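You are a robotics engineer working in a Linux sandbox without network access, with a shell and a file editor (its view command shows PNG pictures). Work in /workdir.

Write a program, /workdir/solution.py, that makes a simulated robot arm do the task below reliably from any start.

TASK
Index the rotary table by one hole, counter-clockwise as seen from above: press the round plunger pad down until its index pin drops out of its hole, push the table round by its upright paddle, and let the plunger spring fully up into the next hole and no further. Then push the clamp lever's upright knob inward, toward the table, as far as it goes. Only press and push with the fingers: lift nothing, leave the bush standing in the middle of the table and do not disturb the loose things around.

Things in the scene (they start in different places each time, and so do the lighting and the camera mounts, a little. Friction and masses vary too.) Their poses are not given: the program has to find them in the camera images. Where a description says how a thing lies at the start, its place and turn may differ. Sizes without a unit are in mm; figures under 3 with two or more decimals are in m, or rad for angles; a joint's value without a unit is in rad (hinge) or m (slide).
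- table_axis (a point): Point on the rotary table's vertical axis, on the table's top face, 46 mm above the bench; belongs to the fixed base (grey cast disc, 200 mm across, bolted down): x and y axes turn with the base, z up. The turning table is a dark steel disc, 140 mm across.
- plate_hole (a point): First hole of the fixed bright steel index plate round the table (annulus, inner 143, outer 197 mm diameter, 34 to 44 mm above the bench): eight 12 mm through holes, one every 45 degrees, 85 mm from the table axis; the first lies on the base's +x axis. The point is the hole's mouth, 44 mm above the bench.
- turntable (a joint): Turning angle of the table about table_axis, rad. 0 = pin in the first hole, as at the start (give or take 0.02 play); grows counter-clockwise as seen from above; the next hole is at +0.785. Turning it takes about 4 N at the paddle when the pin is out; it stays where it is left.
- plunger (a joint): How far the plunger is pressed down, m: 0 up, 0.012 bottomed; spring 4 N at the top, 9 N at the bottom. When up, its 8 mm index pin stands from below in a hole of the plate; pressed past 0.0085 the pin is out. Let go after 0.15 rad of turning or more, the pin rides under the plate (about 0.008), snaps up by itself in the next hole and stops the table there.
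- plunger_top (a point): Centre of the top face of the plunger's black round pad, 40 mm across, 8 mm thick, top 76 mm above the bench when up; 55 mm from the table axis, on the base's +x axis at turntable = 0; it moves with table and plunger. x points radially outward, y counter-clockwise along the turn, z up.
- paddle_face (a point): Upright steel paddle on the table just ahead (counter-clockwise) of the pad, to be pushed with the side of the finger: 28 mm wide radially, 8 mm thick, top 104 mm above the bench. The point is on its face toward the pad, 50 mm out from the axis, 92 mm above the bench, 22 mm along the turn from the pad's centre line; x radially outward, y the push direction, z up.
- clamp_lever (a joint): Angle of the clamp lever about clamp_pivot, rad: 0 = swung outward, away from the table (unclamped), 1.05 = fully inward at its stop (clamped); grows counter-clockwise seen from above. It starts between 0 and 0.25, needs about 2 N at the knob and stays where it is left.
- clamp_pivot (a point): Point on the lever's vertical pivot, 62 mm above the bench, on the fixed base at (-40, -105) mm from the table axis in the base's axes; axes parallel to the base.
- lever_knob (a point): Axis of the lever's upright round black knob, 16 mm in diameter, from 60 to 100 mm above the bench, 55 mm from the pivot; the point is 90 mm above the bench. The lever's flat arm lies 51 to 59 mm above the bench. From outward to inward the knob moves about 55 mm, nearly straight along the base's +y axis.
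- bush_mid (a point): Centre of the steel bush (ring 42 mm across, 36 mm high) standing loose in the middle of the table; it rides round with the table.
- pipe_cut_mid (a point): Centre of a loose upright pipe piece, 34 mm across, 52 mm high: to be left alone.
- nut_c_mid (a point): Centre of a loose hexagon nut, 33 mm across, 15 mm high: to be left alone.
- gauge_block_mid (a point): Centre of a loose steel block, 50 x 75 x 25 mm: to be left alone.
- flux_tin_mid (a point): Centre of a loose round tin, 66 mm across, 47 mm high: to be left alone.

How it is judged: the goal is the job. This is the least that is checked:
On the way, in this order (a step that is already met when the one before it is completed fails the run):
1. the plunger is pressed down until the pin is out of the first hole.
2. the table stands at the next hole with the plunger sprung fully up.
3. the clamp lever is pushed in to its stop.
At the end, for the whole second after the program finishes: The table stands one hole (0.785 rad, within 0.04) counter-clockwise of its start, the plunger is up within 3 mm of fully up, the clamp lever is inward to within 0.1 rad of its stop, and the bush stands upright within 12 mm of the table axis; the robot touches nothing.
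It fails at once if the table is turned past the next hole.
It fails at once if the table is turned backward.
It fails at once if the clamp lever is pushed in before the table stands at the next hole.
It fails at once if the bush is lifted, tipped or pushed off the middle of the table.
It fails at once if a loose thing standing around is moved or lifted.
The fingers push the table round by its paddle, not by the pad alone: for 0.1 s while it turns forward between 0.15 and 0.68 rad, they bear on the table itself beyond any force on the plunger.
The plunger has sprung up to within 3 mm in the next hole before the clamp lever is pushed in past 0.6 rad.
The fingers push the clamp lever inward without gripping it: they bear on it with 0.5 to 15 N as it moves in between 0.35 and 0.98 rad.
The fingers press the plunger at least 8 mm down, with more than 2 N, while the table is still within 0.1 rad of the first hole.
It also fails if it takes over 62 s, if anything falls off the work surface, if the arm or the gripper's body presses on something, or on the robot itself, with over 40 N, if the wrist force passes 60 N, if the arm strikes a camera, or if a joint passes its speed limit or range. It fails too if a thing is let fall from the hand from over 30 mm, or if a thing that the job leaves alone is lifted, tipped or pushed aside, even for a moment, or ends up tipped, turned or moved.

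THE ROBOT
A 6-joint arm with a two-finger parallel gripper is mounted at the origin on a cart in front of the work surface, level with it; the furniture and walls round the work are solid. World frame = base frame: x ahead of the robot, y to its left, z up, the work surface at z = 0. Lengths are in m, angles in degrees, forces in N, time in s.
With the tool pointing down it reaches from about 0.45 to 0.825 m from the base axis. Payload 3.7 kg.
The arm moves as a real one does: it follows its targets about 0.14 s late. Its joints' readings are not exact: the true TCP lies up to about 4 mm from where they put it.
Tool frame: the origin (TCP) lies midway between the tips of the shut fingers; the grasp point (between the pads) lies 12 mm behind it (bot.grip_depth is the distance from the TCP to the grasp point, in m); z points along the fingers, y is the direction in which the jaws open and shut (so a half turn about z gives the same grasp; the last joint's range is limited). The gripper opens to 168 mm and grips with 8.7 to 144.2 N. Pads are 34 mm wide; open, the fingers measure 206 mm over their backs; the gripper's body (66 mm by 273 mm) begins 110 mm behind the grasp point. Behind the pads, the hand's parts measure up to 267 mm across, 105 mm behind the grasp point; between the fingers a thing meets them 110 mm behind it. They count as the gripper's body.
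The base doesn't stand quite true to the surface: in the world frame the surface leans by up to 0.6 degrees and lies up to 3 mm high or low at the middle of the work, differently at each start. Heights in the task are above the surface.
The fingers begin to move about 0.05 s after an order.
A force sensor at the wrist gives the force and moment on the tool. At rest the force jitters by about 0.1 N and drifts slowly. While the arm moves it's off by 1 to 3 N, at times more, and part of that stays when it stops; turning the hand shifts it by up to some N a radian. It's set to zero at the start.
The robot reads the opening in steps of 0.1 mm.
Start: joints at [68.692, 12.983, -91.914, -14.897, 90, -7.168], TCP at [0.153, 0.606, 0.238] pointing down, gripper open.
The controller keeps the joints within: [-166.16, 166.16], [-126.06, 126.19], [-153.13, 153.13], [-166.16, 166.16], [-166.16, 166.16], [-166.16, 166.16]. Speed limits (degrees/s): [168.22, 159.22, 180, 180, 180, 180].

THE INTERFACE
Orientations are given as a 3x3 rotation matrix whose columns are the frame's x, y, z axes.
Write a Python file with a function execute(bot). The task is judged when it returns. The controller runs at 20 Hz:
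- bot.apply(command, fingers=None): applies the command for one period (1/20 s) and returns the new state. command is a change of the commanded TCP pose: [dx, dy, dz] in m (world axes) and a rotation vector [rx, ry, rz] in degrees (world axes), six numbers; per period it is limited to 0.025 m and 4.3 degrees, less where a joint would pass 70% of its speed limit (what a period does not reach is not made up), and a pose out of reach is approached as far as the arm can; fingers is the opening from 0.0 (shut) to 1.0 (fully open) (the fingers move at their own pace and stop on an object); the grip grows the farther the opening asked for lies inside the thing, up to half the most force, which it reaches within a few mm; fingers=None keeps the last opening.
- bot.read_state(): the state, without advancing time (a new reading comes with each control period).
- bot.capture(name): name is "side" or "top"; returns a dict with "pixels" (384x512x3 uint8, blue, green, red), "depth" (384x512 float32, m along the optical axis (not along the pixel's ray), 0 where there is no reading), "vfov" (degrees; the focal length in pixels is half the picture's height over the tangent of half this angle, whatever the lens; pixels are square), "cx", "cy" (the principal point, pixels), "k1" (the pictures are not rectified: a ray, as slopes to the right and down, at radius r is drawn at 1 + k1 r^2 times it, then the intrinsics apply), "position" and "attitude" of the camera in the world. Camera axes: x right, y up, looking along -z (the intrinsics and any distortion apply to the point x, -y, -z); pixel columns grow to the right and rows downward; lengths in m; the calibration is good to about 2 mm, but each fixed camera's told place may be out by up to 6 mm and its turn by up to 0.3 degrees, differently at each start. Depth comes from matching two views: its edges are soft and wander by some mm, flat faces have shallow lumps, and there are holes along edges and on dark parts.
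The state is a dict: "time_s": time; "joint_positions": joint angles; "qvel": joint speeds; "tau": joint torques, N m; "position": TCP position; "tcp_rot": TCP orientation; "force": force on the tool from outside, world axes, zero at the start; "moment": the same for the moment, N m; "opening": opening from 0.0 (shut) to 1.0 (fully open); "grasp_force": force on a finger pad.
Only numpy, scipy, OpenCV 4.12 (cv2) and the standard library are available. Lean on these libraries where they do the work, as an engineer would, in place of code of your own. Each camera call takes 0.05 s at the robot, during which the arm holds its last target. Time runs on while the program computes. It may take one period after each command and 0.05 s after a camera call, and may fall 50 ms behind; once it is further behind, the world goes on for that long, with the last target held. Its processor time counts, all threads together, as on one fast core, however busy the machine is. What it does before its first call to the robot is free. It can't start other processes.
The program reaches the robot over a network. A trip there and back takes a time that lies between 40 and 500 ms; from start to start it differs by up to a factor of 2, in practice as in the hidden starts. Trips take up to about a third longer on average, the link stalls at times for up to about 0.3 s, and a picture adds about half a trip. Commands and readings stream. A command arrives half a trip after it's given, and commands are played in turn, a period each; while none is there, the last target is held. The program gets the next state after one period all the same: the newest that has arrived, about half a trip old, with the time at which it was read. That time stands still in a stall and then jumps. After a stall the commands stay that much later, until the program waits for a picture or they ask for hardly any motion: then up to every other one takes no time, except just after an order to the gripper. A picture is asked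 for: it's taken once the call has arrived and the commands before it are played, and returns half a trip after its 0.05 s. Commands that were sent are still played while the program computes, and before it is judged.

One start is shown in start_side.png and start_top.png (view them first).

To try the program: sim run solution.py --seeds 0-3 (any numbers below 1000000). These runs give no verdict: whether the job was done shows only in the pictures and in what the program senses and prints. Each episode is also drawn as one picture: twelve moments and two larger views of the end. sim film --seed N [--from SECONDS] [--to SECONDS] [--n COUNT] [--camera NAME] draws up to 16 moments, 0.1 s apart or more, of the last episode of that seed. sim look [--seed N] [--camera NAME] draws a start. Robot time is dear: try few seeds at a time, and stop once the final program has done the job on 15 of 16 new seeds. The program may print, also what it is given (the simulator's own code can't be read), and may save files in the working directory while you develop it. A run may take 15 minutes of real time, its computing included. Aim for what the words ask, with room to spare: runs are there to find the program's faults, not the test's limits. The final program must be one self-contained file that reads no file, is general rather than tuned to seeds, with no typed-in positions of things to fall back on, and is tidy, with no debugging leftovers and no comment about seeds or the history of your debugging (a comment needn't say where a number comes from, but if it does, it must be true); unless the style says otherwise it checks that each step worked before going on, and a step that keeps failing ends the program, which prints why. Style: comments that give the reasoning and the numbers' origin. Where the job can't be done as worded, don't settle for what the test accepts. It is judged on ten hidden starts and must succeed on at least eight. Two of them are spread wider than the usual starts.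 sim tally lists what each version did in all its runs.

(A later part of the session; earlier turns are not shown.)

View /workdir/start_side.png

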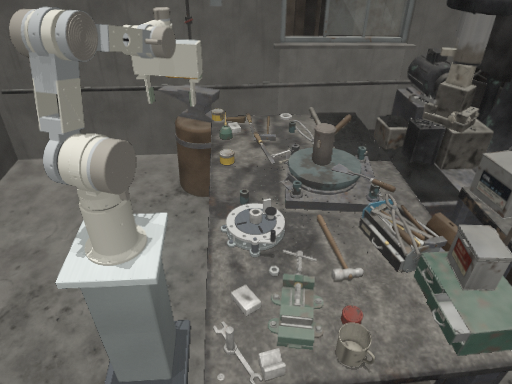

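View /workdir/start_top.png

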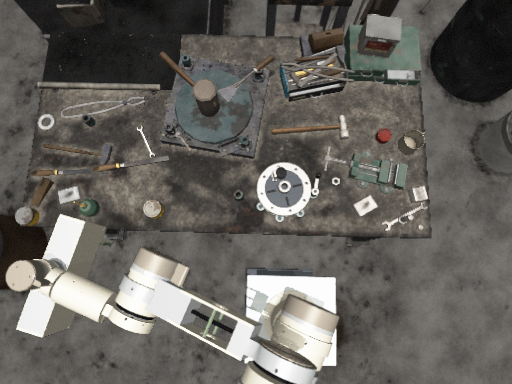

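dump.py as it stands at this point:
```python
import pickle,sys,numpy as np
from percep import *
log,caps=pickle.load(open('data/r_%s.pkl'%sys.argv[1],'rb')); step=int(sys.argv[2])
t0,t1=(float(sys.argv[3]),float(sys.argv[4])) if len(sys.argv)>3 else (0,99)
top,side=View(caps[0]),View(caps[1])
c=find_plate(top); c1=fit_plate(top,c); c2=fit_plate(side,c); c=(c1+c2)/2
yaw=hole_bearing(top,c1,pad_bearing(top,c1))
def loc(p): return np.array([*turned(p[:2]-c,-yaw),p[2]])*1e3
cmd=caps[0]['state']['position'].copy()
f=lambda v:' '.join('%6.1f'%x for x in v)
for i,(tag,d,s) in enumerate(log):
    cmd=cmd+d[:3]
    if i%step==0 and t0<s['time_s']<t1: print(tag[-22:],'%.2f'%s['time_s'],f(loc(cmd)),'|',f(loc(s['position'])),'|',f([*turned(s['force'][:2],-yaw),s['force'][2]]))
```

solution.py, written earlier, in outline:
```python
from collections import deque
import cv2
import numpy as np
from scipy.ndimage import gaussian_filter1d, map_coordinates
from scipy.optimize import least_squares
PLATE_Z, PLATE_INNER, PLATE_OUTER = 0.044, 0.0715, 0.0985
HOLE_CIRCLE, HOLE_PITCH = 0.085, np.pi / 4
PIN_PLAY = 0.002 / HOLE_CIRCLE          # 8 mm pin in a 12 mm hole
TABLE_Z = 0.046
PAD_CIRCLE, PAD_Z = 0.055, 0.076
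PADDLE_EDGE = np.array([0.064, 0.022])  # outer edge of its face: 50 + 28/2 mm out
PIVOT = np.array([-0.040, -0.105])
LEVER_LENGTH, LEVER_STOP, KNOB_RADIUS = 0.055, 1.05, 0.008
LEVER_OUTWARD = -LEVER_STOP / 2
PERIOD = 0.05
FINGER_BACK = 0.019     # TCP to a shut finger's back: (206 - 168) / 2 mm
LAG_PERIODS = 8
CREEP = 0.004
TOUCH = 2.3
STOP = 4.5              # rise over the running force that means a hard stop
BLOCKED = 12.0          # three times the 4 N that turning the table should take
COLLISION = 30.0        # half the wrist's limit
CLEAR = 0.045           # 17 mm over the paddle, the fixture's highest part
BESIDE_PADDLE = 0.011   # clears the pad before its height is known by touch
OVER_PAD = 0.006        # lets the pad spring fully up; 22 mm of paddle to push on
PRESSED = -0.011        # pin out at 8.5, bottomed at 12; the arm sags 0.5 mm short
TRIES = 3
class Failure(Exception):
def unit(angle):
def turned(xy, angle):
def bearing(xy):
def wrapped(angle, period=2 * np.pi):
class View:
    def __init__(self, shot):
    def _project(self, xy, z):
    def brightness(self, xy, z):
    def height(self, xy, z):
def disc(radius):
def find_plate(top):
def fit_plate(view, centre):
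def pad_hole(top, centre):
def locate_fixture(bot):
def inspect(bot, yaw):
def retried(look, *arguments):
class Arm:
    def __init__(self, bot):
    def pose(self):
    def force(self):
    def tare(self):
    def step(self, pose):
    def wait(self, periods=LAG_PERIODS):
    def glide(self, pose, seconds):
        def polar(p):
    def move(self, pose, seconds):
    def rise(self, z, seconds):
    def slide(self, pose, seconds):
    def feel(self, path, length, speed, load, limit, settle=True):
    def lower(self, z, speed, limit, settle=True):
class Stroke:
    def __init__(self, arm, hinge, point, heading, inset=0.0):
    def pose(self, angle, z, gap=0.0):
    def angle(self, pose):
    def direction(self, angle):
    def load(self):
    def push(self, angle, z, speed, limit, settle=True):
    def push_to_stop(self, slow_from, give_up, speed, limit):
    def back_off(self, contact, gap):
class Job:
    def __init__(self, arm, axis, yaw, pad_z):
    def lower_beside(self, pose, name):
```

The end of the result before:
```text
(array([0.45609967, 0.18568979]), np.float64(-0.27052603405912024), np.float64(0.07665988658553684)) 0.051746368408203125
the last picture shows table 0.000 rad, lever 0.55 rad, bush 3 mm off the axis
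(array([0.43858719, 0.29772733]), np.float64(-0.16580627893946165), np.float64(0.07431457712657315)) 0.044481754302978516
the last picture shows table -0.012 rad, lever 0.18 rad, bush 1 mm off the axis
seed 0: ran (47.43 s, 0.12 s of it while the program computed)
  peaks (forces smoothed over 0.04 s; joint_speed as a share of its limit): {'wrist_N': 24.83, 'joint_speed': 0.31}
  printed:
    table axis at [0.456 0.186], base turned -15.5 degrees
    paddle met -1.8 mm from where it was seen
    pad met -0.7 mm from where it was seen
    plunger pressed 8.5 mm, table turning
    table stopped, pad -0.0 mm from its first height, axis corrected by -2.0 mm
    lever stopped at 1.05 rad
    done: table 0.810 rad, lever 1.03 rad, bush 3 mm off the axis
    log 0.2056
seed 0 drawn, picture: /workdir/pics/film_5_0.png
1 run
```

View /workdir/pics/film_5_0.png

```bash
cd /workdir; cat > dump.py <<'E'
import pickle,sys,numpy as np
from solution import *
log,caps=pickle.load(open('data/r_%s.pkl'%sys.argv[1],'rb')); step=int(sys.argv[2])
t0,t1=(float(sys.argv[3]),float(sys.argv[4])) if len(sys.argv)>3 else (0,99)
class B:
    def capture(s,n): return caps[n=='side']
c,yaw,_=locate_fixture(B())
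def loc(p): return np.array([*turned(p[:2]-c,-yaw),p[2]])*1e3
cmd=caps[0]['state']['position'].copy()
f=lambda v:' '.join('%5.1f'%x for x in v)
for i,(tag,d,s) in enumerate(log):
    cmd=cmd+d[:3]; h=bearing(s['tcp_rot'][:,0]); t=tag.split('/')
    if i%step==0 and t0<s['time_s']<t1: print(t[0][:6],t[1][:7],'%.2f'%s['time_s'],f(loc(cmd)),'|',f(loc(s['position'])),'%.2f|'%(h-yaw),f([*turned(s['force'][:2],-h),s['force'][2]]),'%.2f'%s['moment'][2])
E
python3 dump.py 0.2056 3 11 43
```

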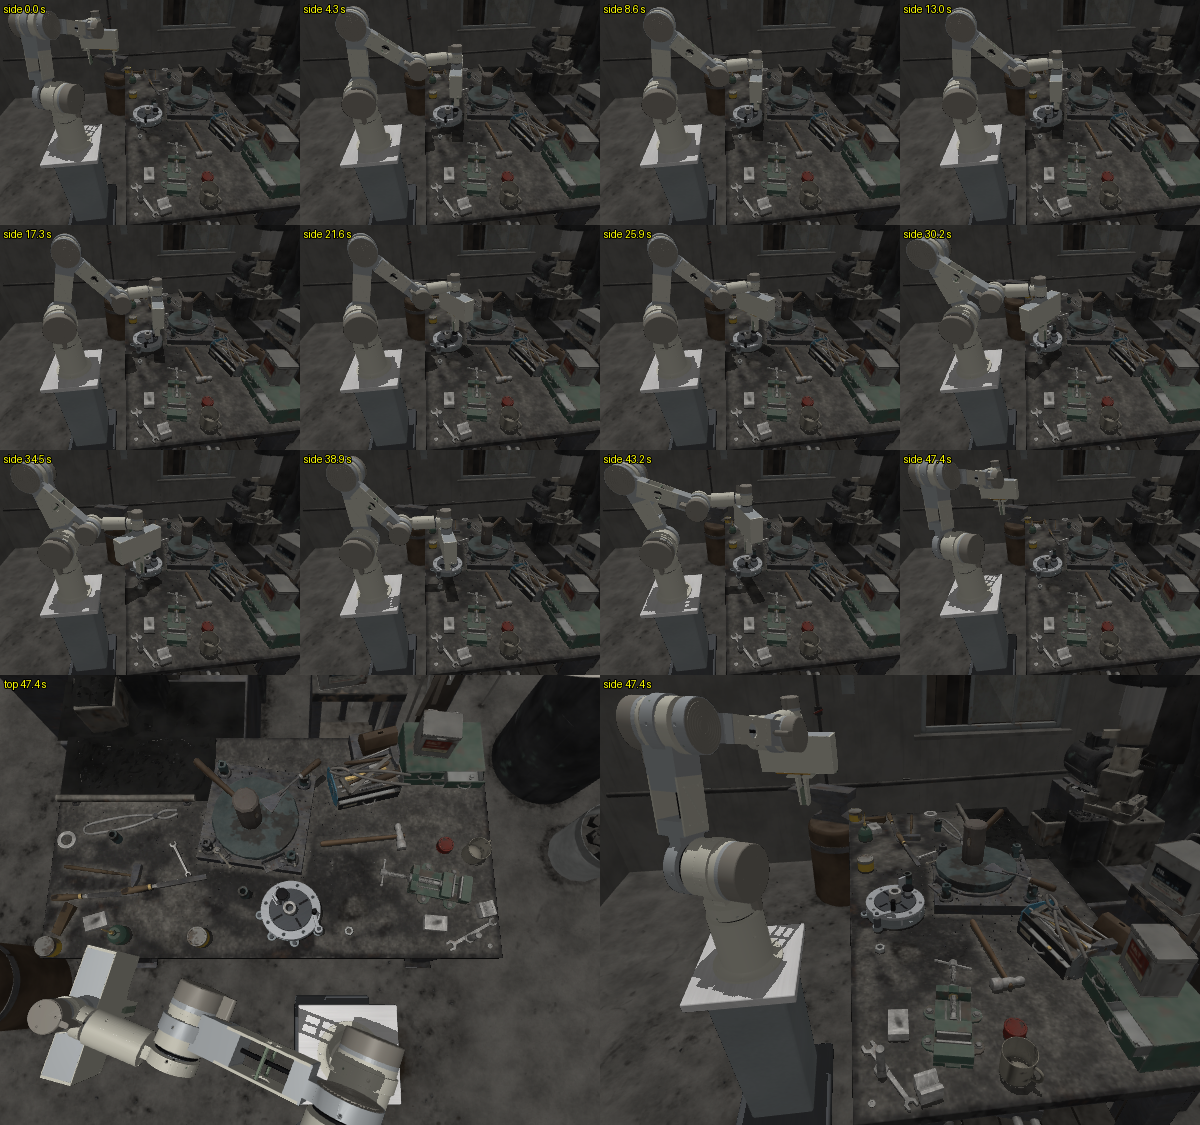

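```text
touch_ feel 11.12  60.9   0.1  87.7 |  61.0  -0.4  88.6 0.09|   0.3  -0.8  -0.2 0.00
touch_ feel 11.27  60.8   0.9  87.7 |  61.0   0.3  88.6 0.09|   0.1  -0.7  -0.1 -0.01
touch_ feel 11.42  60.8   1.6  87.7 |  60.9   0.8  88.5 0.09|  -0.3  -3.4   0.5 0.00
touch_ back_of 11.57  61.0   0.2  88.5 |  60.9   1.3  88.5 0.09|  -2.2  -4.1   2.6 0.04
touch_ back_of 11.72  61.1  -0.8  88.5 |  60.7   1.3  88.6 0.09|   1.0  -1.9  -1.5 -0.02
touch_ back_of 11.87  61.1  -1.1  88.5 |  61.3   1.1  89.7 0.09|   0.3  -0.6  -0.0 -0.00
touch_ back_of 12.03  61.1  -1.1  88.5 |  61.3  -0.1  89.7 0.09|   0.6  -0.9  -0.4 -0.03
touch_ back_of 12.16  61.1  -1.1  88.5 |  61.1  -0.4  89.5 0.09|   0.6  -0.3  -0.3 0.00
press_ touch_p 12.32  61.1  -1.1  87.5 |  61.0  -0.5  89.3 0.09|   0.4  -0.2  -0.2 -0.00
press_ touch_p 12.47  61.1  -1.1  86.4 |  61.3  -0.4  89.5 0.09|   0.3  -0.2   0.3 -0.02
press_ touch_p 12.62  61.1  -1.1  85.4 |  61.3  -0.4  88.4 0.09|   0.5  -0.2   0.3 -0.00
press_ touch_p 12.78  61.1  -1.1  84.3 |  61.1  -0.5  86.8 0.09|   0.5  -0.1  -0.3 -0.01
press_ touch_p 12.92  61.1  -1.1  83.3 |  61.1  -0.6  85.7 0.09|   0.6  -0.6  -0.1 -0.01
press_ touch_p 13.07  61.1  -1.1  82.2 |  61.1  -0.6  84.6 0.09|   1.0  -0.3   0.0 -0.01
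press_ touch_p 13.22  61.1  -1.1  81.2 |  61.2  -0.6  83.6 0.09|   0.5  -0.7   0.1 -0.01
press_ touch_p 13.38  61.1  -1.1  80.1 |  61.2  -0.7  82.5 0.09|   0.3  -0.4  -0.1 -0.02
press_ touch_p 13.52  61.1  -1.1  79.1 |  61.2  -0.6  81.5 0.09|  -0.1  -0.0   0.2 -0.02
press_ touch_p 13.66  61.1  -1.1  78.0 |  61.2  -0.6  80.5 0.09|   0.5  -0.7  -0.0 -0.01
press_ touch_p 13.82  61.1  -1.1  77.0 |  61.1  -0.7  79.4 0.09|   0.3  -0.5   0.0 -0.02
press_ touch_p 13.97  61.1  -1.1  75.9 |  61.2  -0.6  78.3 0.09|  -0.2  -0.4   0.8 -0.01
press_ touch_p 14.12  61.1  -1.1  74.9 |  61.2  -0.7  77.3 0.09|   0.5  -0.4   0.3 -0.01
press_ touch_p 14.28  61.1  -1.1  73.8 |  61.2  -0.6  76.3 0.09|  -2.0  -1.5   3.2 0.01
press_ slide 14.43  61.2  -0.3  75.8 |  61.2  -0.6  75.3 0.09|  -1.9  -1.3   3.5 0.00
press_ slide 14.57  61.0   0.5  75.2 |  61.1  -0.7  75.2 0.09|   2.3   0.0   3.3 -0.02
press_ slide 14.72  60.9   1.4  74.6 |  61.2  -0.5  75.8 0.09|  -0.3  -3.3   2.8 0.03
press_ slide 14.88  60.8   2.3  74.0 |  61.2   0.6  75.9 0.10|   1.2  -4.1   3.0 0.04
press_ lower 15.03  60.8   2.3  72.8 |  61.0   1.7  75.2 0.11|   0.0  -4.8   4.2 0.04
press_ lower 15.17  60.8   2.3  71.6 |  61.2   1.9  74.4 0.11|  -7.0 -10.1  12.6 0.10
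press_ lower 15.32  60.8   2.3  70.4 |  61.6   2.1  73.7 0.11| -10.9 -12.8  15.9 0.14
press_ lower 15.47  60.8   2.3  69.2 |  62.1   2.2  72.8 0.11| -10.8 -13.3  18.2 0.12
press_ lower 15.62  60.8   2.3  68.0 |  62.3   2.3  72.0 0.11|  -8.1 -12.4  17.8 0.09
press_ lower 15.77  60.8   2.3  66.8 |  62.5   2.5  70.9 0.11|  -5.0  -7.8  13.9 0.04
press_ lower 15.93  60.8   2.3  65.6 |  62.5   2.9  69.7 0.11|  -2.3  -4.6  10.6 0.05
press_ lower 16.07  60.8   2.3  65.0 |  62.5   3.1  68.6 0.11|  -1.9  -4.5  11.3 0.02
press_ lower 16.23  60.8   2.3  65.0 |  62.5   3.1  67.6 0.11|  -1.8  -4.5  11.8 0.07
press_ lower 16.38  60.8   2.3  65.0 |  62.5   3.2  67.5 0.11|  -2.6  -4.8  12.0 0.06
press_ slide 16.52  60.8   2.3  65.0 |  62.5   3.1  67.4 0.11|  -2.7  -4.6  12.2 0.06
press_ push 16.68  60.7   3.6  65.0 |  62.5   3.2  67.5 0.11|  -2.4  -4.6  12.2 0.04
press_ push 16.82  60.5   4.9  65.0 |  62.4   3.8  67.4 0.12|   4.2  -2.3  10.6 -0.11
press_ push 16.98  60.4   6.3  65.0 |  62.3   5.2  67.4 0.15|   1.3  -3.1  11.0 -0.07
press_ push 17.12  60.2   7.6  65.0 |  62.1   6.6  67.4 0.17|   0.7  -2.8  12.1 -0.07
press_ push 17.27  59.9   8.9  65.0 |  61.9   8.0  67.4 0.19|   0.4  -3.2  11.6 -0.03
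press_ push 17.42  59.7  10.3  65.0 |  61.6   9.4  67.4 0.21|  -0.2  -3.0  11.0 -0.07
press_ push 17.57  59.4  11.6  65.0 |  61.3  10.8  67.4 0.23|  -0.6  -1.8  10.8 -0.08
press_ push 17.73  59.1  12.9  65.0 |  61.0  12.2  67.4 0.26|  -1.3  -2.3  12.0 -0.11
press_ push 17.87  58.7  14.2  65.0 |  60.7  13.5  67.4 0.28|  -0.8  -2.0  12.3 -0.11
press_ push 18.02  58.4  15.5  65.0 |  60.3  14.9  67.4 0.30|  -1.4  -1.9  11.8 -0.12
press_ push 18.17  58.0  16.8  65.0 |  59.9  16.2  67.4 0.32|  -1.2  -2.1  12.1 -0.10
finish push 18.32  57.6  17.8  65.8 |  59.5  17.5  67.4 0.34|  -1.4  -2.1  12.7 -0.13
finish push 18.38  57.4  18.6  68.3 |  59.4  18.0  67.4 0.35|  -1.5  -1.7  13.6 -0.11
finish push 18.62  57.1  19.2  70.0 |  58.6  19.3  68.0 0.38|   7.6  -1.5   1.7 -0.13
finish push 18.77  56.8  20.0  72.5 |  57.5  19.1  69.1 0.39|   3.6  -4.3  -1.8 -0.08
finish push 18.93  56.5  20.9  75.0 |  56.4  19.3  71.0 0.40|   1.6  -5.4  -4.8 -0.04
finish push 19.07  56.2  21.7  77.5 |  56.2  20.2  73.7 0.42|  -0.9  -5.7  -5.4 -0.02
finish push 19.23  55.8  22.5  80.0 |  56.0  21.2  76.7 0.43|  -0.2  -4.9  -4.6 -0.01
finish push 19.38  55.5  23.2  82.0 |  55.9  22.2  79.4 0.45|  -0.4  -5.6  -5.9 -0.02
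finish push_to 19.52  54.8  24.6  82.0 |  55.7  23.1  82.0 0.46|  -0.3  -5.8  -5.0 -0.01
finish push_to 19.67  54.1  26.1  82.0 |  55.4  24.1  83.0 0.48|   0.1  -4.9  -5.5 -0.02
finish push_to 19.82  53.4  27.5  82.0 |  54.7  25.6  83.3 0.51|  -0.7  -5.8  -5.6 -0.02
finish push_to 19.98  52.6  28.9  82.0 |  54.0  27.1  83.5 0.54|  -0.8  -6.1  -5.2 -0.00
finish push_to 20.12  51.7  30.3  82.0 |  53.3  28.5  83.6 0.56|  -0.8  -6.0  -5.0 -0.01
finish push_to 20.27  50.9  31.6  82.0 |  52.5  29.8  83.6 0.59|  -0.9  -6.2  -5.1 0.00
finish push_to 20.42  50.0  33.0  82.0 |  51.7  31.2  83.6 0.61|  -0.5  -5.7  -5.2 0.01
finish push_to 20.57  49.0  34.3  82.0 |  50.8  32.6  83.6 0.64|  -0.6  -5.7  -5.3 -0.02
finish push_to 20.73  48.0  35.6  82.0 |  49.9  34.0  83.7 0.67|  -0.9  -5.4  -6.0 -0.01
finish push_to 20.87  47.0  36.8  82.0 |  49.0  35.2  83.7 0.69|  -0.5  -5.8  -5.5 0.02
finish push_to 21.02  46.1  37.9  82.0 |  48.0  36.5  83.7 0.72|  -0.5  -5.3  -5.2 -0.01
finish push_to 21.16  45.8  38.3  82.0 |  47.1  37.7  83.7 0.74|  -1.0  -5.7  -4.8 -0.00
finish push_to 21.32  45.4  38.7  82.0 |  46.5  38.5  83.7 0.76|  -2.2  -5.6  -4.7 0.03
finish push_to 21.47  45.1  39.1  82.0 |  46.2  38.8  83.7 0.77|  -2.3  -5.7  -4.7 0.02
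finish push_to 21.62  44.7  39.5  82.0 |  45.8  39.2  83.7 0.78|  -2.4  -5.7  -4.7 0.03
finish push_to 21.77  44.3  39.9  82.0 |  45.5  39.7  83.7 0.79|  -2.6  -5.6  -4.0 0.04
finish push_to 21.93  43.9  40.3  82.0 |  45.2  40.1  83.7 0.80|  -3.6  -5.9  -3.4 0.04
finish push_to 22.07  43.6  40.7  82.0 |  44.9  40.5  83.7 0.81|  -4.7  -6.3  -3.6 0.06
finish push_to 22.15  43.2  41.1  82.0 |  44.7  40.7  83.7 0.81|  -5.0  -6.2  -4.0 0.06
finish push_to 22.37  43.2  41.1  82.0 |  44.3  41.2  83.7 0.82|  -5.3  -5.8  -3.3 0.08
finish push_to 22.51  42.8  41.4  82.0 |  44.2  41.3  83.7 0.83|  -5.5  -5.9  -3.1 0.09
finish push_to 22.66  42.4  41.8  82.0 |  44.0  41.6  83.7 0.83|  -5.1  -5.5  -2.3 0.06
finish push_to 22.81  42.0  42.2  82.0 |  43.6  42.2  83.7 0.84|  -2.9  -3.4  -0.7 0.05
finish push_to 22.98  41.6  42.6  82.0 |  42.5  43.9  83.8 0.85|   0.0  -0.1   0.1 -0.01
finish push_to 23.12  41.3  42.9  82.0 |  41.9  43.9  83.4 0.86|   0.6  -0.8   0.4 -0.02
finish push_to 23.27  40.9  43.3  82.0 |  41.7  43.6  83.2 0.87|   1.4  -1.3   0.2 -0.03
finish push_to 23.42  40.5  43.6  82.0 |  41.6  43.7  83.3 0.87|   2.8  -2.6   0.3 -0.05
finish push_to 23.57  40.0  44.0  82.0 |  41.1  44.0  83.2 0.88|   2.8  -3.1   1.4 -0.05
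finish push_to 23.73  39.6  44.3  82.0 |  40.6  44.4  83.1 0.89|   1.9  -2.9   2.4 -0.05
finish push_to 23.88  39.2  44.7  82.0 |  40.1  44.7  83.0 0.90|   2.1  -3.0   2.6 -0.03
finish push_to 24.02  38.8  45.0  82.0 |  39.6  45.0  82.9 0.91|   2.1  -2.6   1.9 -0.07
finish push_to 24.06  38.5  45.3  82.0 |  39.5  45.1  82.9 0.91|   2.1  -2.8   1.7 -0.03
finish push_to 24.32  38.5  45.3  82.0 |  39.4  45.3  83.1 0.93|   6.7  -7.4  -1.6 -0.16
finish push_to 24.48  38.1  45.6  82.0 |  39.4  45.3  83.1 0.93|   7.4  -7.9  -2.6 -0.17
finish push_to 24.62  37.8  45.8  82.0 |  39.4  45.3  83.1 0.93|   8.0  -8.5  -2.3 -0.16
finish push_to 24.77  37.4  46.2  82.0 |  39.4  45.3  83.3 0.94|   8.7 -10.3  -4.3 -0.22
finish back_of 24.93  39.8  45.0  83.3 |  39.3  45.3  83.4 0.95|  10.7 -12.7  -5.9 -0.24
finish back_of 25.07  41.0  44.1  83.3 |  39.3  45.1  83.5 0.95|   7.8  -8.9  -3.5 -0.16
finish back_of 25.23  41.7  43.5  83.3 |  39.4  44.9  83.4 0.95|   2.0  -2.4  -0.6 -0.04
finish back_of 25.38  41.7  43.5  83.3 |  40.2  44.5  83.8 0.94|   0.1  -0.3   0.1 -0.01
finish back_of 25.52  41.7  43.5  83.3 |  41.3  44.2  84.3 0.94|   0.3  -0.3   0.1 -0.00
finish touch_p 25.67  41.7  43.5  82.6 |  41.5  44.1  84.2 0.94|   0.1  -0.2   0.2 0.00
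finish touch_p 25.78  41.7  43.5  81.5 |  41.4  44.0  83.8 0.94|   0.3   0.1   0.4 0.00
finish touch_p 25.78  41.7  43.5  81.2 |  41.4  44.0  83.8 0.94|   0.3   0.1   0.4 0.00
finish touch_p 26.12  41.7  43.5  80.5 |  42.2  44.3  83.1 0.94|   0.3  -0.4   0.5 -0.01
finish touch_p 26.27  41.7  43.5  79.4 |  42.1  44.2  82.3 0.94|  -0.2  -0.0   0.0 -0.00
finish touch_p 26.41  41.7  43.5  78.4 |  41.9  44.1  81.3 0.94|  -0.1  -0.4  -0.1 -0.00
finish touch_p 26.57  41.7  43.5  77.3 |  41.8  44.1  80.0 0.94|   0.0  -0.3   0.0 -0.02
finish touch_p 26.72  41.7  43.5  76.3 |  41.8  44.1  79.0 0.94|  -0.0  -0.1  -0.1 0.02
finish touch_p 26.87  41.7  43.5  75.2 |  41.8  44.0  78.0 0.94|  -0.4   0.1  -0.1 -0.00
finish touch_p 26.92  41.7  43.5  74.5 |  41.8  44.0  77.6 0.94|   0.1  -0.1  -0.1 -0.00
finish touch_p 27.17  41.7  43.5  74.5 |  41.8  44.1  76.1 0.94|  -1.4   1.0   3.5 0.00
finish rise 27.32  41.8  44.1  76.9 |  41.8  44.1  75.7 0.94|  -1.0   1.2   3.7 0.01
finish rise 27.47  41.8  44.1  80.0 |  41.8  44.1  75.5 0.94|   0.8   0.4   3.9 -0.02
clamp rise 27.62  41.8  44.1  84.8 |  41.4  43.8  77.3 0.94|   0.2  -0.0   0.1 0.00
clamp rise 27.77  41.8  44.1  93.1 |  41.6  43.9  81.0 0.94|   0.2  -0.1  -0.0 0.04
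clamp rise 27.91  41.8  44.1 101.5 |  41.4  44.0  86.2 0.94|   0.3  -1.3  -0.7 0.00
clamp rise 28.07  41.8  44.1 109.8 |  42.0  44.6  96.5 0.94|   0.3  -0.3   0.9 -0.02
clamp rise 28.22  41.8  44.1 118.2 |  42.0  44.6 104.4 0.94|   0.1   0.7  -0.2 -0.00
clamp move 28.38  41.7  42.6 121.0 |  41.9  44.6 112.9 0.94|   0.8  -0.3   0.2 -0.01
clamp move 28.42  41.3  35.2 121.0 |  41.9  44.6 115.2 0.94|  -0.7   0.3   0.5 0.01
clamp move 28.42  40.3  21.9 121.0 |  41.9  44.6 115.2 0.94|  -0.7   0.3   0.5 0.01
clamp move 28.82  38.3   3.6 121.0 |  41.5  40.9 121.7 0.91|   0.5  -0.2  -0.4 0.01
clamp move 28.98  35.0 -18.3 121.0 |  40.1  31.6 120.6 0.85|   2.7   0.5   0.2 0.00
clamp move 29.12  30.2 -42.4 121.0 |  39.2  16.9 121.1 0.75|   2.4  -0.7   0.3 -0.00
clamp move 29.27  23.8 -67.2 121.0 |  37.1  -1.3 121.1 0.62|   0.1  -0.6   0.4 0.01
clamp move 29.42  16.2 -91.1 121.0 |  33.5 -23.7 121.2 0.45|  -0.1  -0.8   2.3 0.00
clamp move 29.57   7.9 -112.8 121.0 |  28.0 -49.4 121.4 0.26|  -0.6  -0.1  -0.8 -0.00
clamp move 29.72  -0.3 -131.4 121.0 |  22.2 -72.4 121.8 0.08|   0.5   0.0  -1.3 -0.01
clamp move 29.88  -7.5 -146.0 121.0 |  14.1 -97.1 122.0 -0.12|   1.1   0.3  -1.4 0.00
clamp move 30.02 -13.1 -156.3 121.0 |   6.3 -116.9 122.1 -0.29|   0.7  -0.7  -0.9 -0.01
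clamp move 30.15 -16.2 -161.9 121.0 |  -0.7 -132.7 122.3 -0.42|  -0.1  -1.9   0.5 -0.01
clamp move 30.15 -16.9 -162.9 121.0 |  -0.7 -132.7 122.3 -0.42|  -0.1  -1.9   0.5 -0.01
clamp move 30.48 -16.9 -162.9 121.0 | -13.4 -157.6 122.5 -0.65|   0.5  -1.2  -0.3 -0.02
clamp move 30.62 -16.9 -162.9 121.0 | -15.8 -161.8 122.5 -0.69|   1.1  -1.5  -0.3 -0.01
clamp move 30.77 -16.9 -162.9 121.0 | -16.6 -162.3 121.9 -0.69|   0.4  -0.2   0.1 -0.00
clamp move 30.92 -16.9 -162.9 121.0 | -16.8 -162.3 121.8 -0.69|   0.8  -0.3   0.4 0.00
clamp move 31.07 -16.9 -162.9 121.0 | -16.9 -162.3 121.7 -0.69|   0.8  -0.4   0.3 -0.01
clamp lower_b 31.23 -16.9 -162.9 119.8 | -17.0 -162.3 121.6 -0.69|   0.8  -0.1   0.4 0.00
clamp lower_b 31.38 -16.9 -162.9 118.0 | -17.0 -162.4 121.3 -0.69|   0.8  -0.4   0.2 -0.01
clamp lower_b 31.52 -16.9 -162.9 116.2 | -16.8 -162.4 119.8 -0.69|   0.7  -0.3   0.2 0.00
clamp lower_b 31.67 -16.9 -162.9 114.4 | -17.0 -162.5 117.7 -0.70|   0.9  -0.1   0.2 -0.00
clamp lower_b 31.82 -16.9 -162.9 112.6 | -16.9 -162.5 116.0 -0.70|   0.9   0.1   0.4 -0.00
clamp lower_b 31.82 -16.9 -162.9 112.0 | -16.9 -162.5 116.0 -0.70|   0.9   0.1   0.4 -0.00
clamp lower_b 32.12 -16.9 -162.9 110.8 | -16.9 -162.5 113.3 -0.70|   0.7  -0.2   0.4 -0.01
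clamp lower_b 32.27 -16.9 -162.9 109.0 | -16.6 -162.4 112.8 -0.70|   0.9  -0.4   0.4 -0.01
clamp lower_b 32.42 -16.9 -162.9 107.2 | -16.8 -162.4 110.9 -0.70|   0.8  -0.4   0.2 -0.02
clamp lower_b 32.57 -16.9 -162.9 105.4 | -16.9 -162.5 109.0 -0.70|   0.9  -0.4   0.3 -0.01
clamp lower_b 32.73 -16.9 -162.9 103.6 | -16.8 -162.5 107.2 -0.70|   0.9  -0.0   0.8 -0.02
clamp lower_b 32.88 -16.9 -162.9 101.8 | -16.8 -162.5 105.4 -0.70|   1.0  -0.6   0.0 -0.01
clamp lower_b 33.02 -16.9 -162.9 100.0 | -16.8 -162.4 103.6 -0.70|   0.6  -0.2   0.2 -0.01
clamp lower_b 33.17 -16.9 -162.9  98.2 | -16.8 -162.5 101.9 -0.70|   0.9   0.3   0.3 -0.02
clamp lower_b 33.33 -16.9 -162.9  96.4 | -16.8 -162.5 100.0 -0.70|   1.1   0.2   0.2 -0.00
clamp lower_b 33.46 -16.9 -162.9  94.6 | -16.8 -162.4  98.4 -0.70|   0.5   0.1   0.0 -0.01
clamp lower_b 33.62 -16.9 -162.9  92.8 | -16.8 -162.5  96.4 -0.70|   0.4   0.1   0.0 -0.01
clamp lower_b 33.77 -16.9 -162.9  91.0 | -16.8 -162.4  94.7 -0.70|   1.1   0.1  -0.0 -0.00
clamp lower_b 33.92 -16.9 -162.9  89.2 | -16.8 -162.5  92.8 -0.70|   1.1  -0.3   0.6 -0.01
clamp lower_b 34.08 -16.9 -162.9  87.4 | -16.8 -162.4  91.0 -0.70|   0.7  -0.2   0.3 -0.00
clamp lower_b 34.22 -16.9 -162.9  85.6 | -16.8 -162.5  89.3 -0.70|   0.7  -0.6  -0.1 -0.02
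clamp lower_b 34.38 -16.9 -162.9  83.8 | -16.8 -162.4  87.4 -0.70|   1.1  -0.2   0.3 -0.01
clamp lower_b 34.39 -16.9 -162.9  82.6 | -16.8 -162.4  87.2 -0.70|   1.0  -0.6  -0.1 -0.01
clamp lower_b 34.67 -16.9 -162.9  81.4 | -17.0 -162.5  84.1 -0.70|   0.6  -0.0   0.6 -0.01
clamp lower_b 34.82 -16.9 -162.9  79.6 | -16.7 -162.4  83.4 -0.70|   0.6  -0.2   0.7 -0.00
clamp lower_b 34.98 -16.9 -162.9  77.8 | -16.7 -162.4  81.7 -0.70|   0.9  -0.6   0.0 -0.01
clamp lower_b 35.12 -16.9 -162.9  76.0 | -16.9 -162.5  79.7 -0.70|   1.3  -0.1  -0.1 -0.01
clamp lower_b 35.27 -16.9 -162.9  76.0 | -16.8 -162.5  77.9 -0.70|   0.8  -0.7   0.3 -0.01
clamp lower_b 35.42 -16.9 -162.9  76.0 | -17.1 -162.5  76.7 -0.70|   1.0  -0.5  -0.3 -0.01
clamp lower_b 35.57 -16.9 -162.9  76.0 | -16.9 -162.5  76.8 -0.70|   1.1  -0.5   0.2 0.00
clamp push_to 35.73 -14.2 -161.7  76.0 | -16.8 -162.4  76.8 -0.69|   0.9  -0.2   0.4 -0.03
clamp push_to 35.88 -11.5 -160.2  76.0 | -15.2 -162.0  76.7 -0.66|   0.7  -0.8   0.0 -0.03
clamp push_to 36.02  -9.0 -158.7  76.0 | -12.5 -160.6  76.6 -0.61|   1.1  -0.7   0.5 0.00
clamp push_to 36.17  -6.5 -157.1  76.0 |  -9.9 -158.9  76.5 -0.56|   0.6  -0.9  -0.1 0.00
clamp push_to 36.33  -4.1 -155.3  76.0 |  -7.4 -157.3  76.5 -0.51|   1.3  -0.7  -0.2 -0.01
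clamp push_to 36.47  -1.8 -153.4  76.0 |  -5.1 -155.6  76.5 -0.47|   0.7  -0.4  -0.0 -0.00
clamp push_to 36.62   0.4 -151.4  76.0 |  -2.7 -153.7  76.4 -0.42|  -0.1  -2.7   0.6 0.00
clamp push_to 36.77   2.5 -149.3  76.0 |  -0.5 -151.7  76.5 -0.37|  -0.5  -1.8   0.3 -0.00
clamp push_to 36.92   4.5 -147.1  76.0 |   1.6 -149.6  76.6 -0.32|   0.4  -1.6  -1.8 -0.00
clamp push_to 37.07   6.4 -144.8  76.0 |   3.7 -147.4  76.6 -0.27|  -0.0  -2.6  -1.4 0.02
clamp push_to 37.22   8.2 -142.4  76.0 |   5.7 -145.1  76.8 -0.22|  -0.0  -2.9  -0.7 0.02
clamp push_to 37.37   9.8 -140.0  76.0 |   7.6 -142.7  76.9 -0.18|  -0.7  -1.6   0.1 0.03
clamp push_to 37.52  11.4 -137.4  76.0 |   9.4 -140.3  76.9 -0.13|  -0.7  -2.9  -0.9 0.03
clamp push_to 37.67  12.8 -134.8  76.0 |  11.0 -137.7  76.9 -0.08|  -1.0  -2.6   0.2 0.01
clamp push_to 37.82  14.1 -132.1  76.0 |  12.5 -135.1  76.9 -0.03|  -1.5  -1.9  -0.1 0.03
clamp push_to 37.97  15.2 -129.4  76.0 |  13.8 -132.5  76.9 0.02|  -1.1  -2.0   0.2 0.03
clamp push_to 38.12  16.2 -126.6  76.0 |  15.0 -129.6  76.9 0.07|  -1.3  -3.0   1.2 0.02
clamp push_to 38.27  17.1 -123.7  76.0 |  16.1 -126.8  76.9 0.12|  -1.3  -1.5  -0.2 0.02
clamp push_to 38.42  17.9 -120.8  76.0 |  17.0 -124.2  76.9 0.16|  -1.4  -2.8   0.8 0.04
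clamp push_to 38.58  18.5 -117.9  76.0 |  17.8 -121.1  76.9 0.22|  -1.4  -2.1   0.3 0.02
clamp push_to 38.72  18.9 -115.0  76.0 |  18.4 -118.4  76.9 0.26|  -1.0  -2.2  -0.3 0.03
clamp push_to 38.81  19.3 -112.0  76.0 |  18.8 -116.6  77.0 0.29|  -1.2  -2.1  -0.2 0.04
clamp push_to 39.02  19.3 -111.0  76.0 |  19.3 -112.9  77.0 0.35|  -1.1  -1.9   0.6 0.03
clamp push_to 39.17  19.4 -109.7  76.0 |  19.5 -111.5  77.0 0.37|  -1.5  -1.5  -0.8 0.03
clamp push_to 39.33  19.4 -109.0  76.0 |  19.6 -109.7  77.0 0.40|  -1.5  -1.5   0.2 0.03
clamp push_to 39.46  19.4 -108.4  76.0 |  19.6 -108.9  77.0 0.42|  -1.5  -1.7   1.0 0.02
clamp push_to 39.62  19.5 -107.7  76.0 |  19.6 -108.3  77.0 0.43|  -0.4  -1.7   1.2 0.03
clamp push_to 39.77  19.5 -107.0  76.0 |  19.6 -107.6  77.0 0.44|  -1.4  -2.1   1.2 0.02
clamp push_to 39.91  19.5 -106.4  76.0 |  19.6 -106.9  76.9 0.45|  -0.9  -2.1   1.7 0.02
clamp push_to 40.08  19.5 -105.7  76.0 |  19.6 -106.1  76.9 0.46|  -1.5  -1.8   1.0 0.02
clamp push_to 40.22  19.4 -105.0  76.0 |  19.6 -105.5  76.9 0.47|  -1.1  -2.0   1.5 0.02
clamp push_to 40.38  19.4 -104.4  76.0 |  19.5 -104.8  76.9 0.48|  -1.2  -1.9   1.8 0.01
clamp push_to 40.52  19.4 -103.7  76.0 |  19.5 -104.2  76.9 0.49|  -0.9  -2.0   2.0 0.03
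clamp push_to 40.67  19.3 -103.1  76.0 |  19.5 -103.5  76.9 0.50|  -1.0  -2.3   1.5 0.00
clamp push_to 40.82  19.3 -102.4  76.0 |  19.4 -102.9  76.9 0.51|  -1.9  -4.5   2.3 0.03
clamp push_to 40.98  19.2 -101.7  76.0 |  19.6 -102.8  76.9 0.53|  -2.9  -6.9   2.5 0.06
clamp wait 41.12  19.6 -102.8  76.9 |  19.7 -102.7  77.0 0.54|  -2.8  -8.0   3.0 0.03
clamp back_of 41.27  20.1 -103.7  76.9 |  19.5 -102.8  77.1 0.53|   0.9  -8.1  -1.7 -0.02
clamp back_of 41.42  21.6 -106.3  76.9 |  19.5 -102.9  77.1 0.53|   2.3  -5.3  -3.0 -0.04
clamp back_of 41.58  22.6 -108.0  76.9 |  20.2 -103.7  77.2 0.53|   0.3  -0.0   0.2 -0.01
clamp back_of 41.71  22.6 -108.0  76.9 |  21.8 -106.1  77.5 0.53|   0.4  -0.7  -0.3 0.00
clamp back_of 41.88  22.6 -108.0  76.9 |  22.4 -107.1  77.6 0.53|   0.4  -0.3   0.2 0.01
rise slide 42.02  22.6 -108.0  84.3 |  22.5 -107.3  77.7 0.53|   0.6  -0.3  -0.2 -0.01
rise slide 42.17  22.6 -108.0  95.3 |  21.3 -107.7  79.8 0.53|   0.6  -0.9  -1.7 0.00
rise slide 42.32  22.6 -108.0 106.3 |  22.8 -107.4  91.2 0.53|   0.6  -1.2   0.5 0.01
rise slide 42.47  22.6 -108.0 117.3 |  23.4 -107.2 103.2 0.53|  -0.3  -0.9  -0.7 -0.00
glide step 42.62  22.6 -108.0 125.4 |  23.3 -107.2 114.7 0.53|   0.5  -0.5   0.3 -0.03
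glide step 42.77  22.6 -108.0 146.9 |  23.5 -107.2 123.8 0.53|   0.9  -0.5   0.1 -0.00
glide step 42.92  22.6 -108.0 179.3 |  21.3 -107.8 136.4 0.53|  -0.2  -0.3  -3.0 0.01
```

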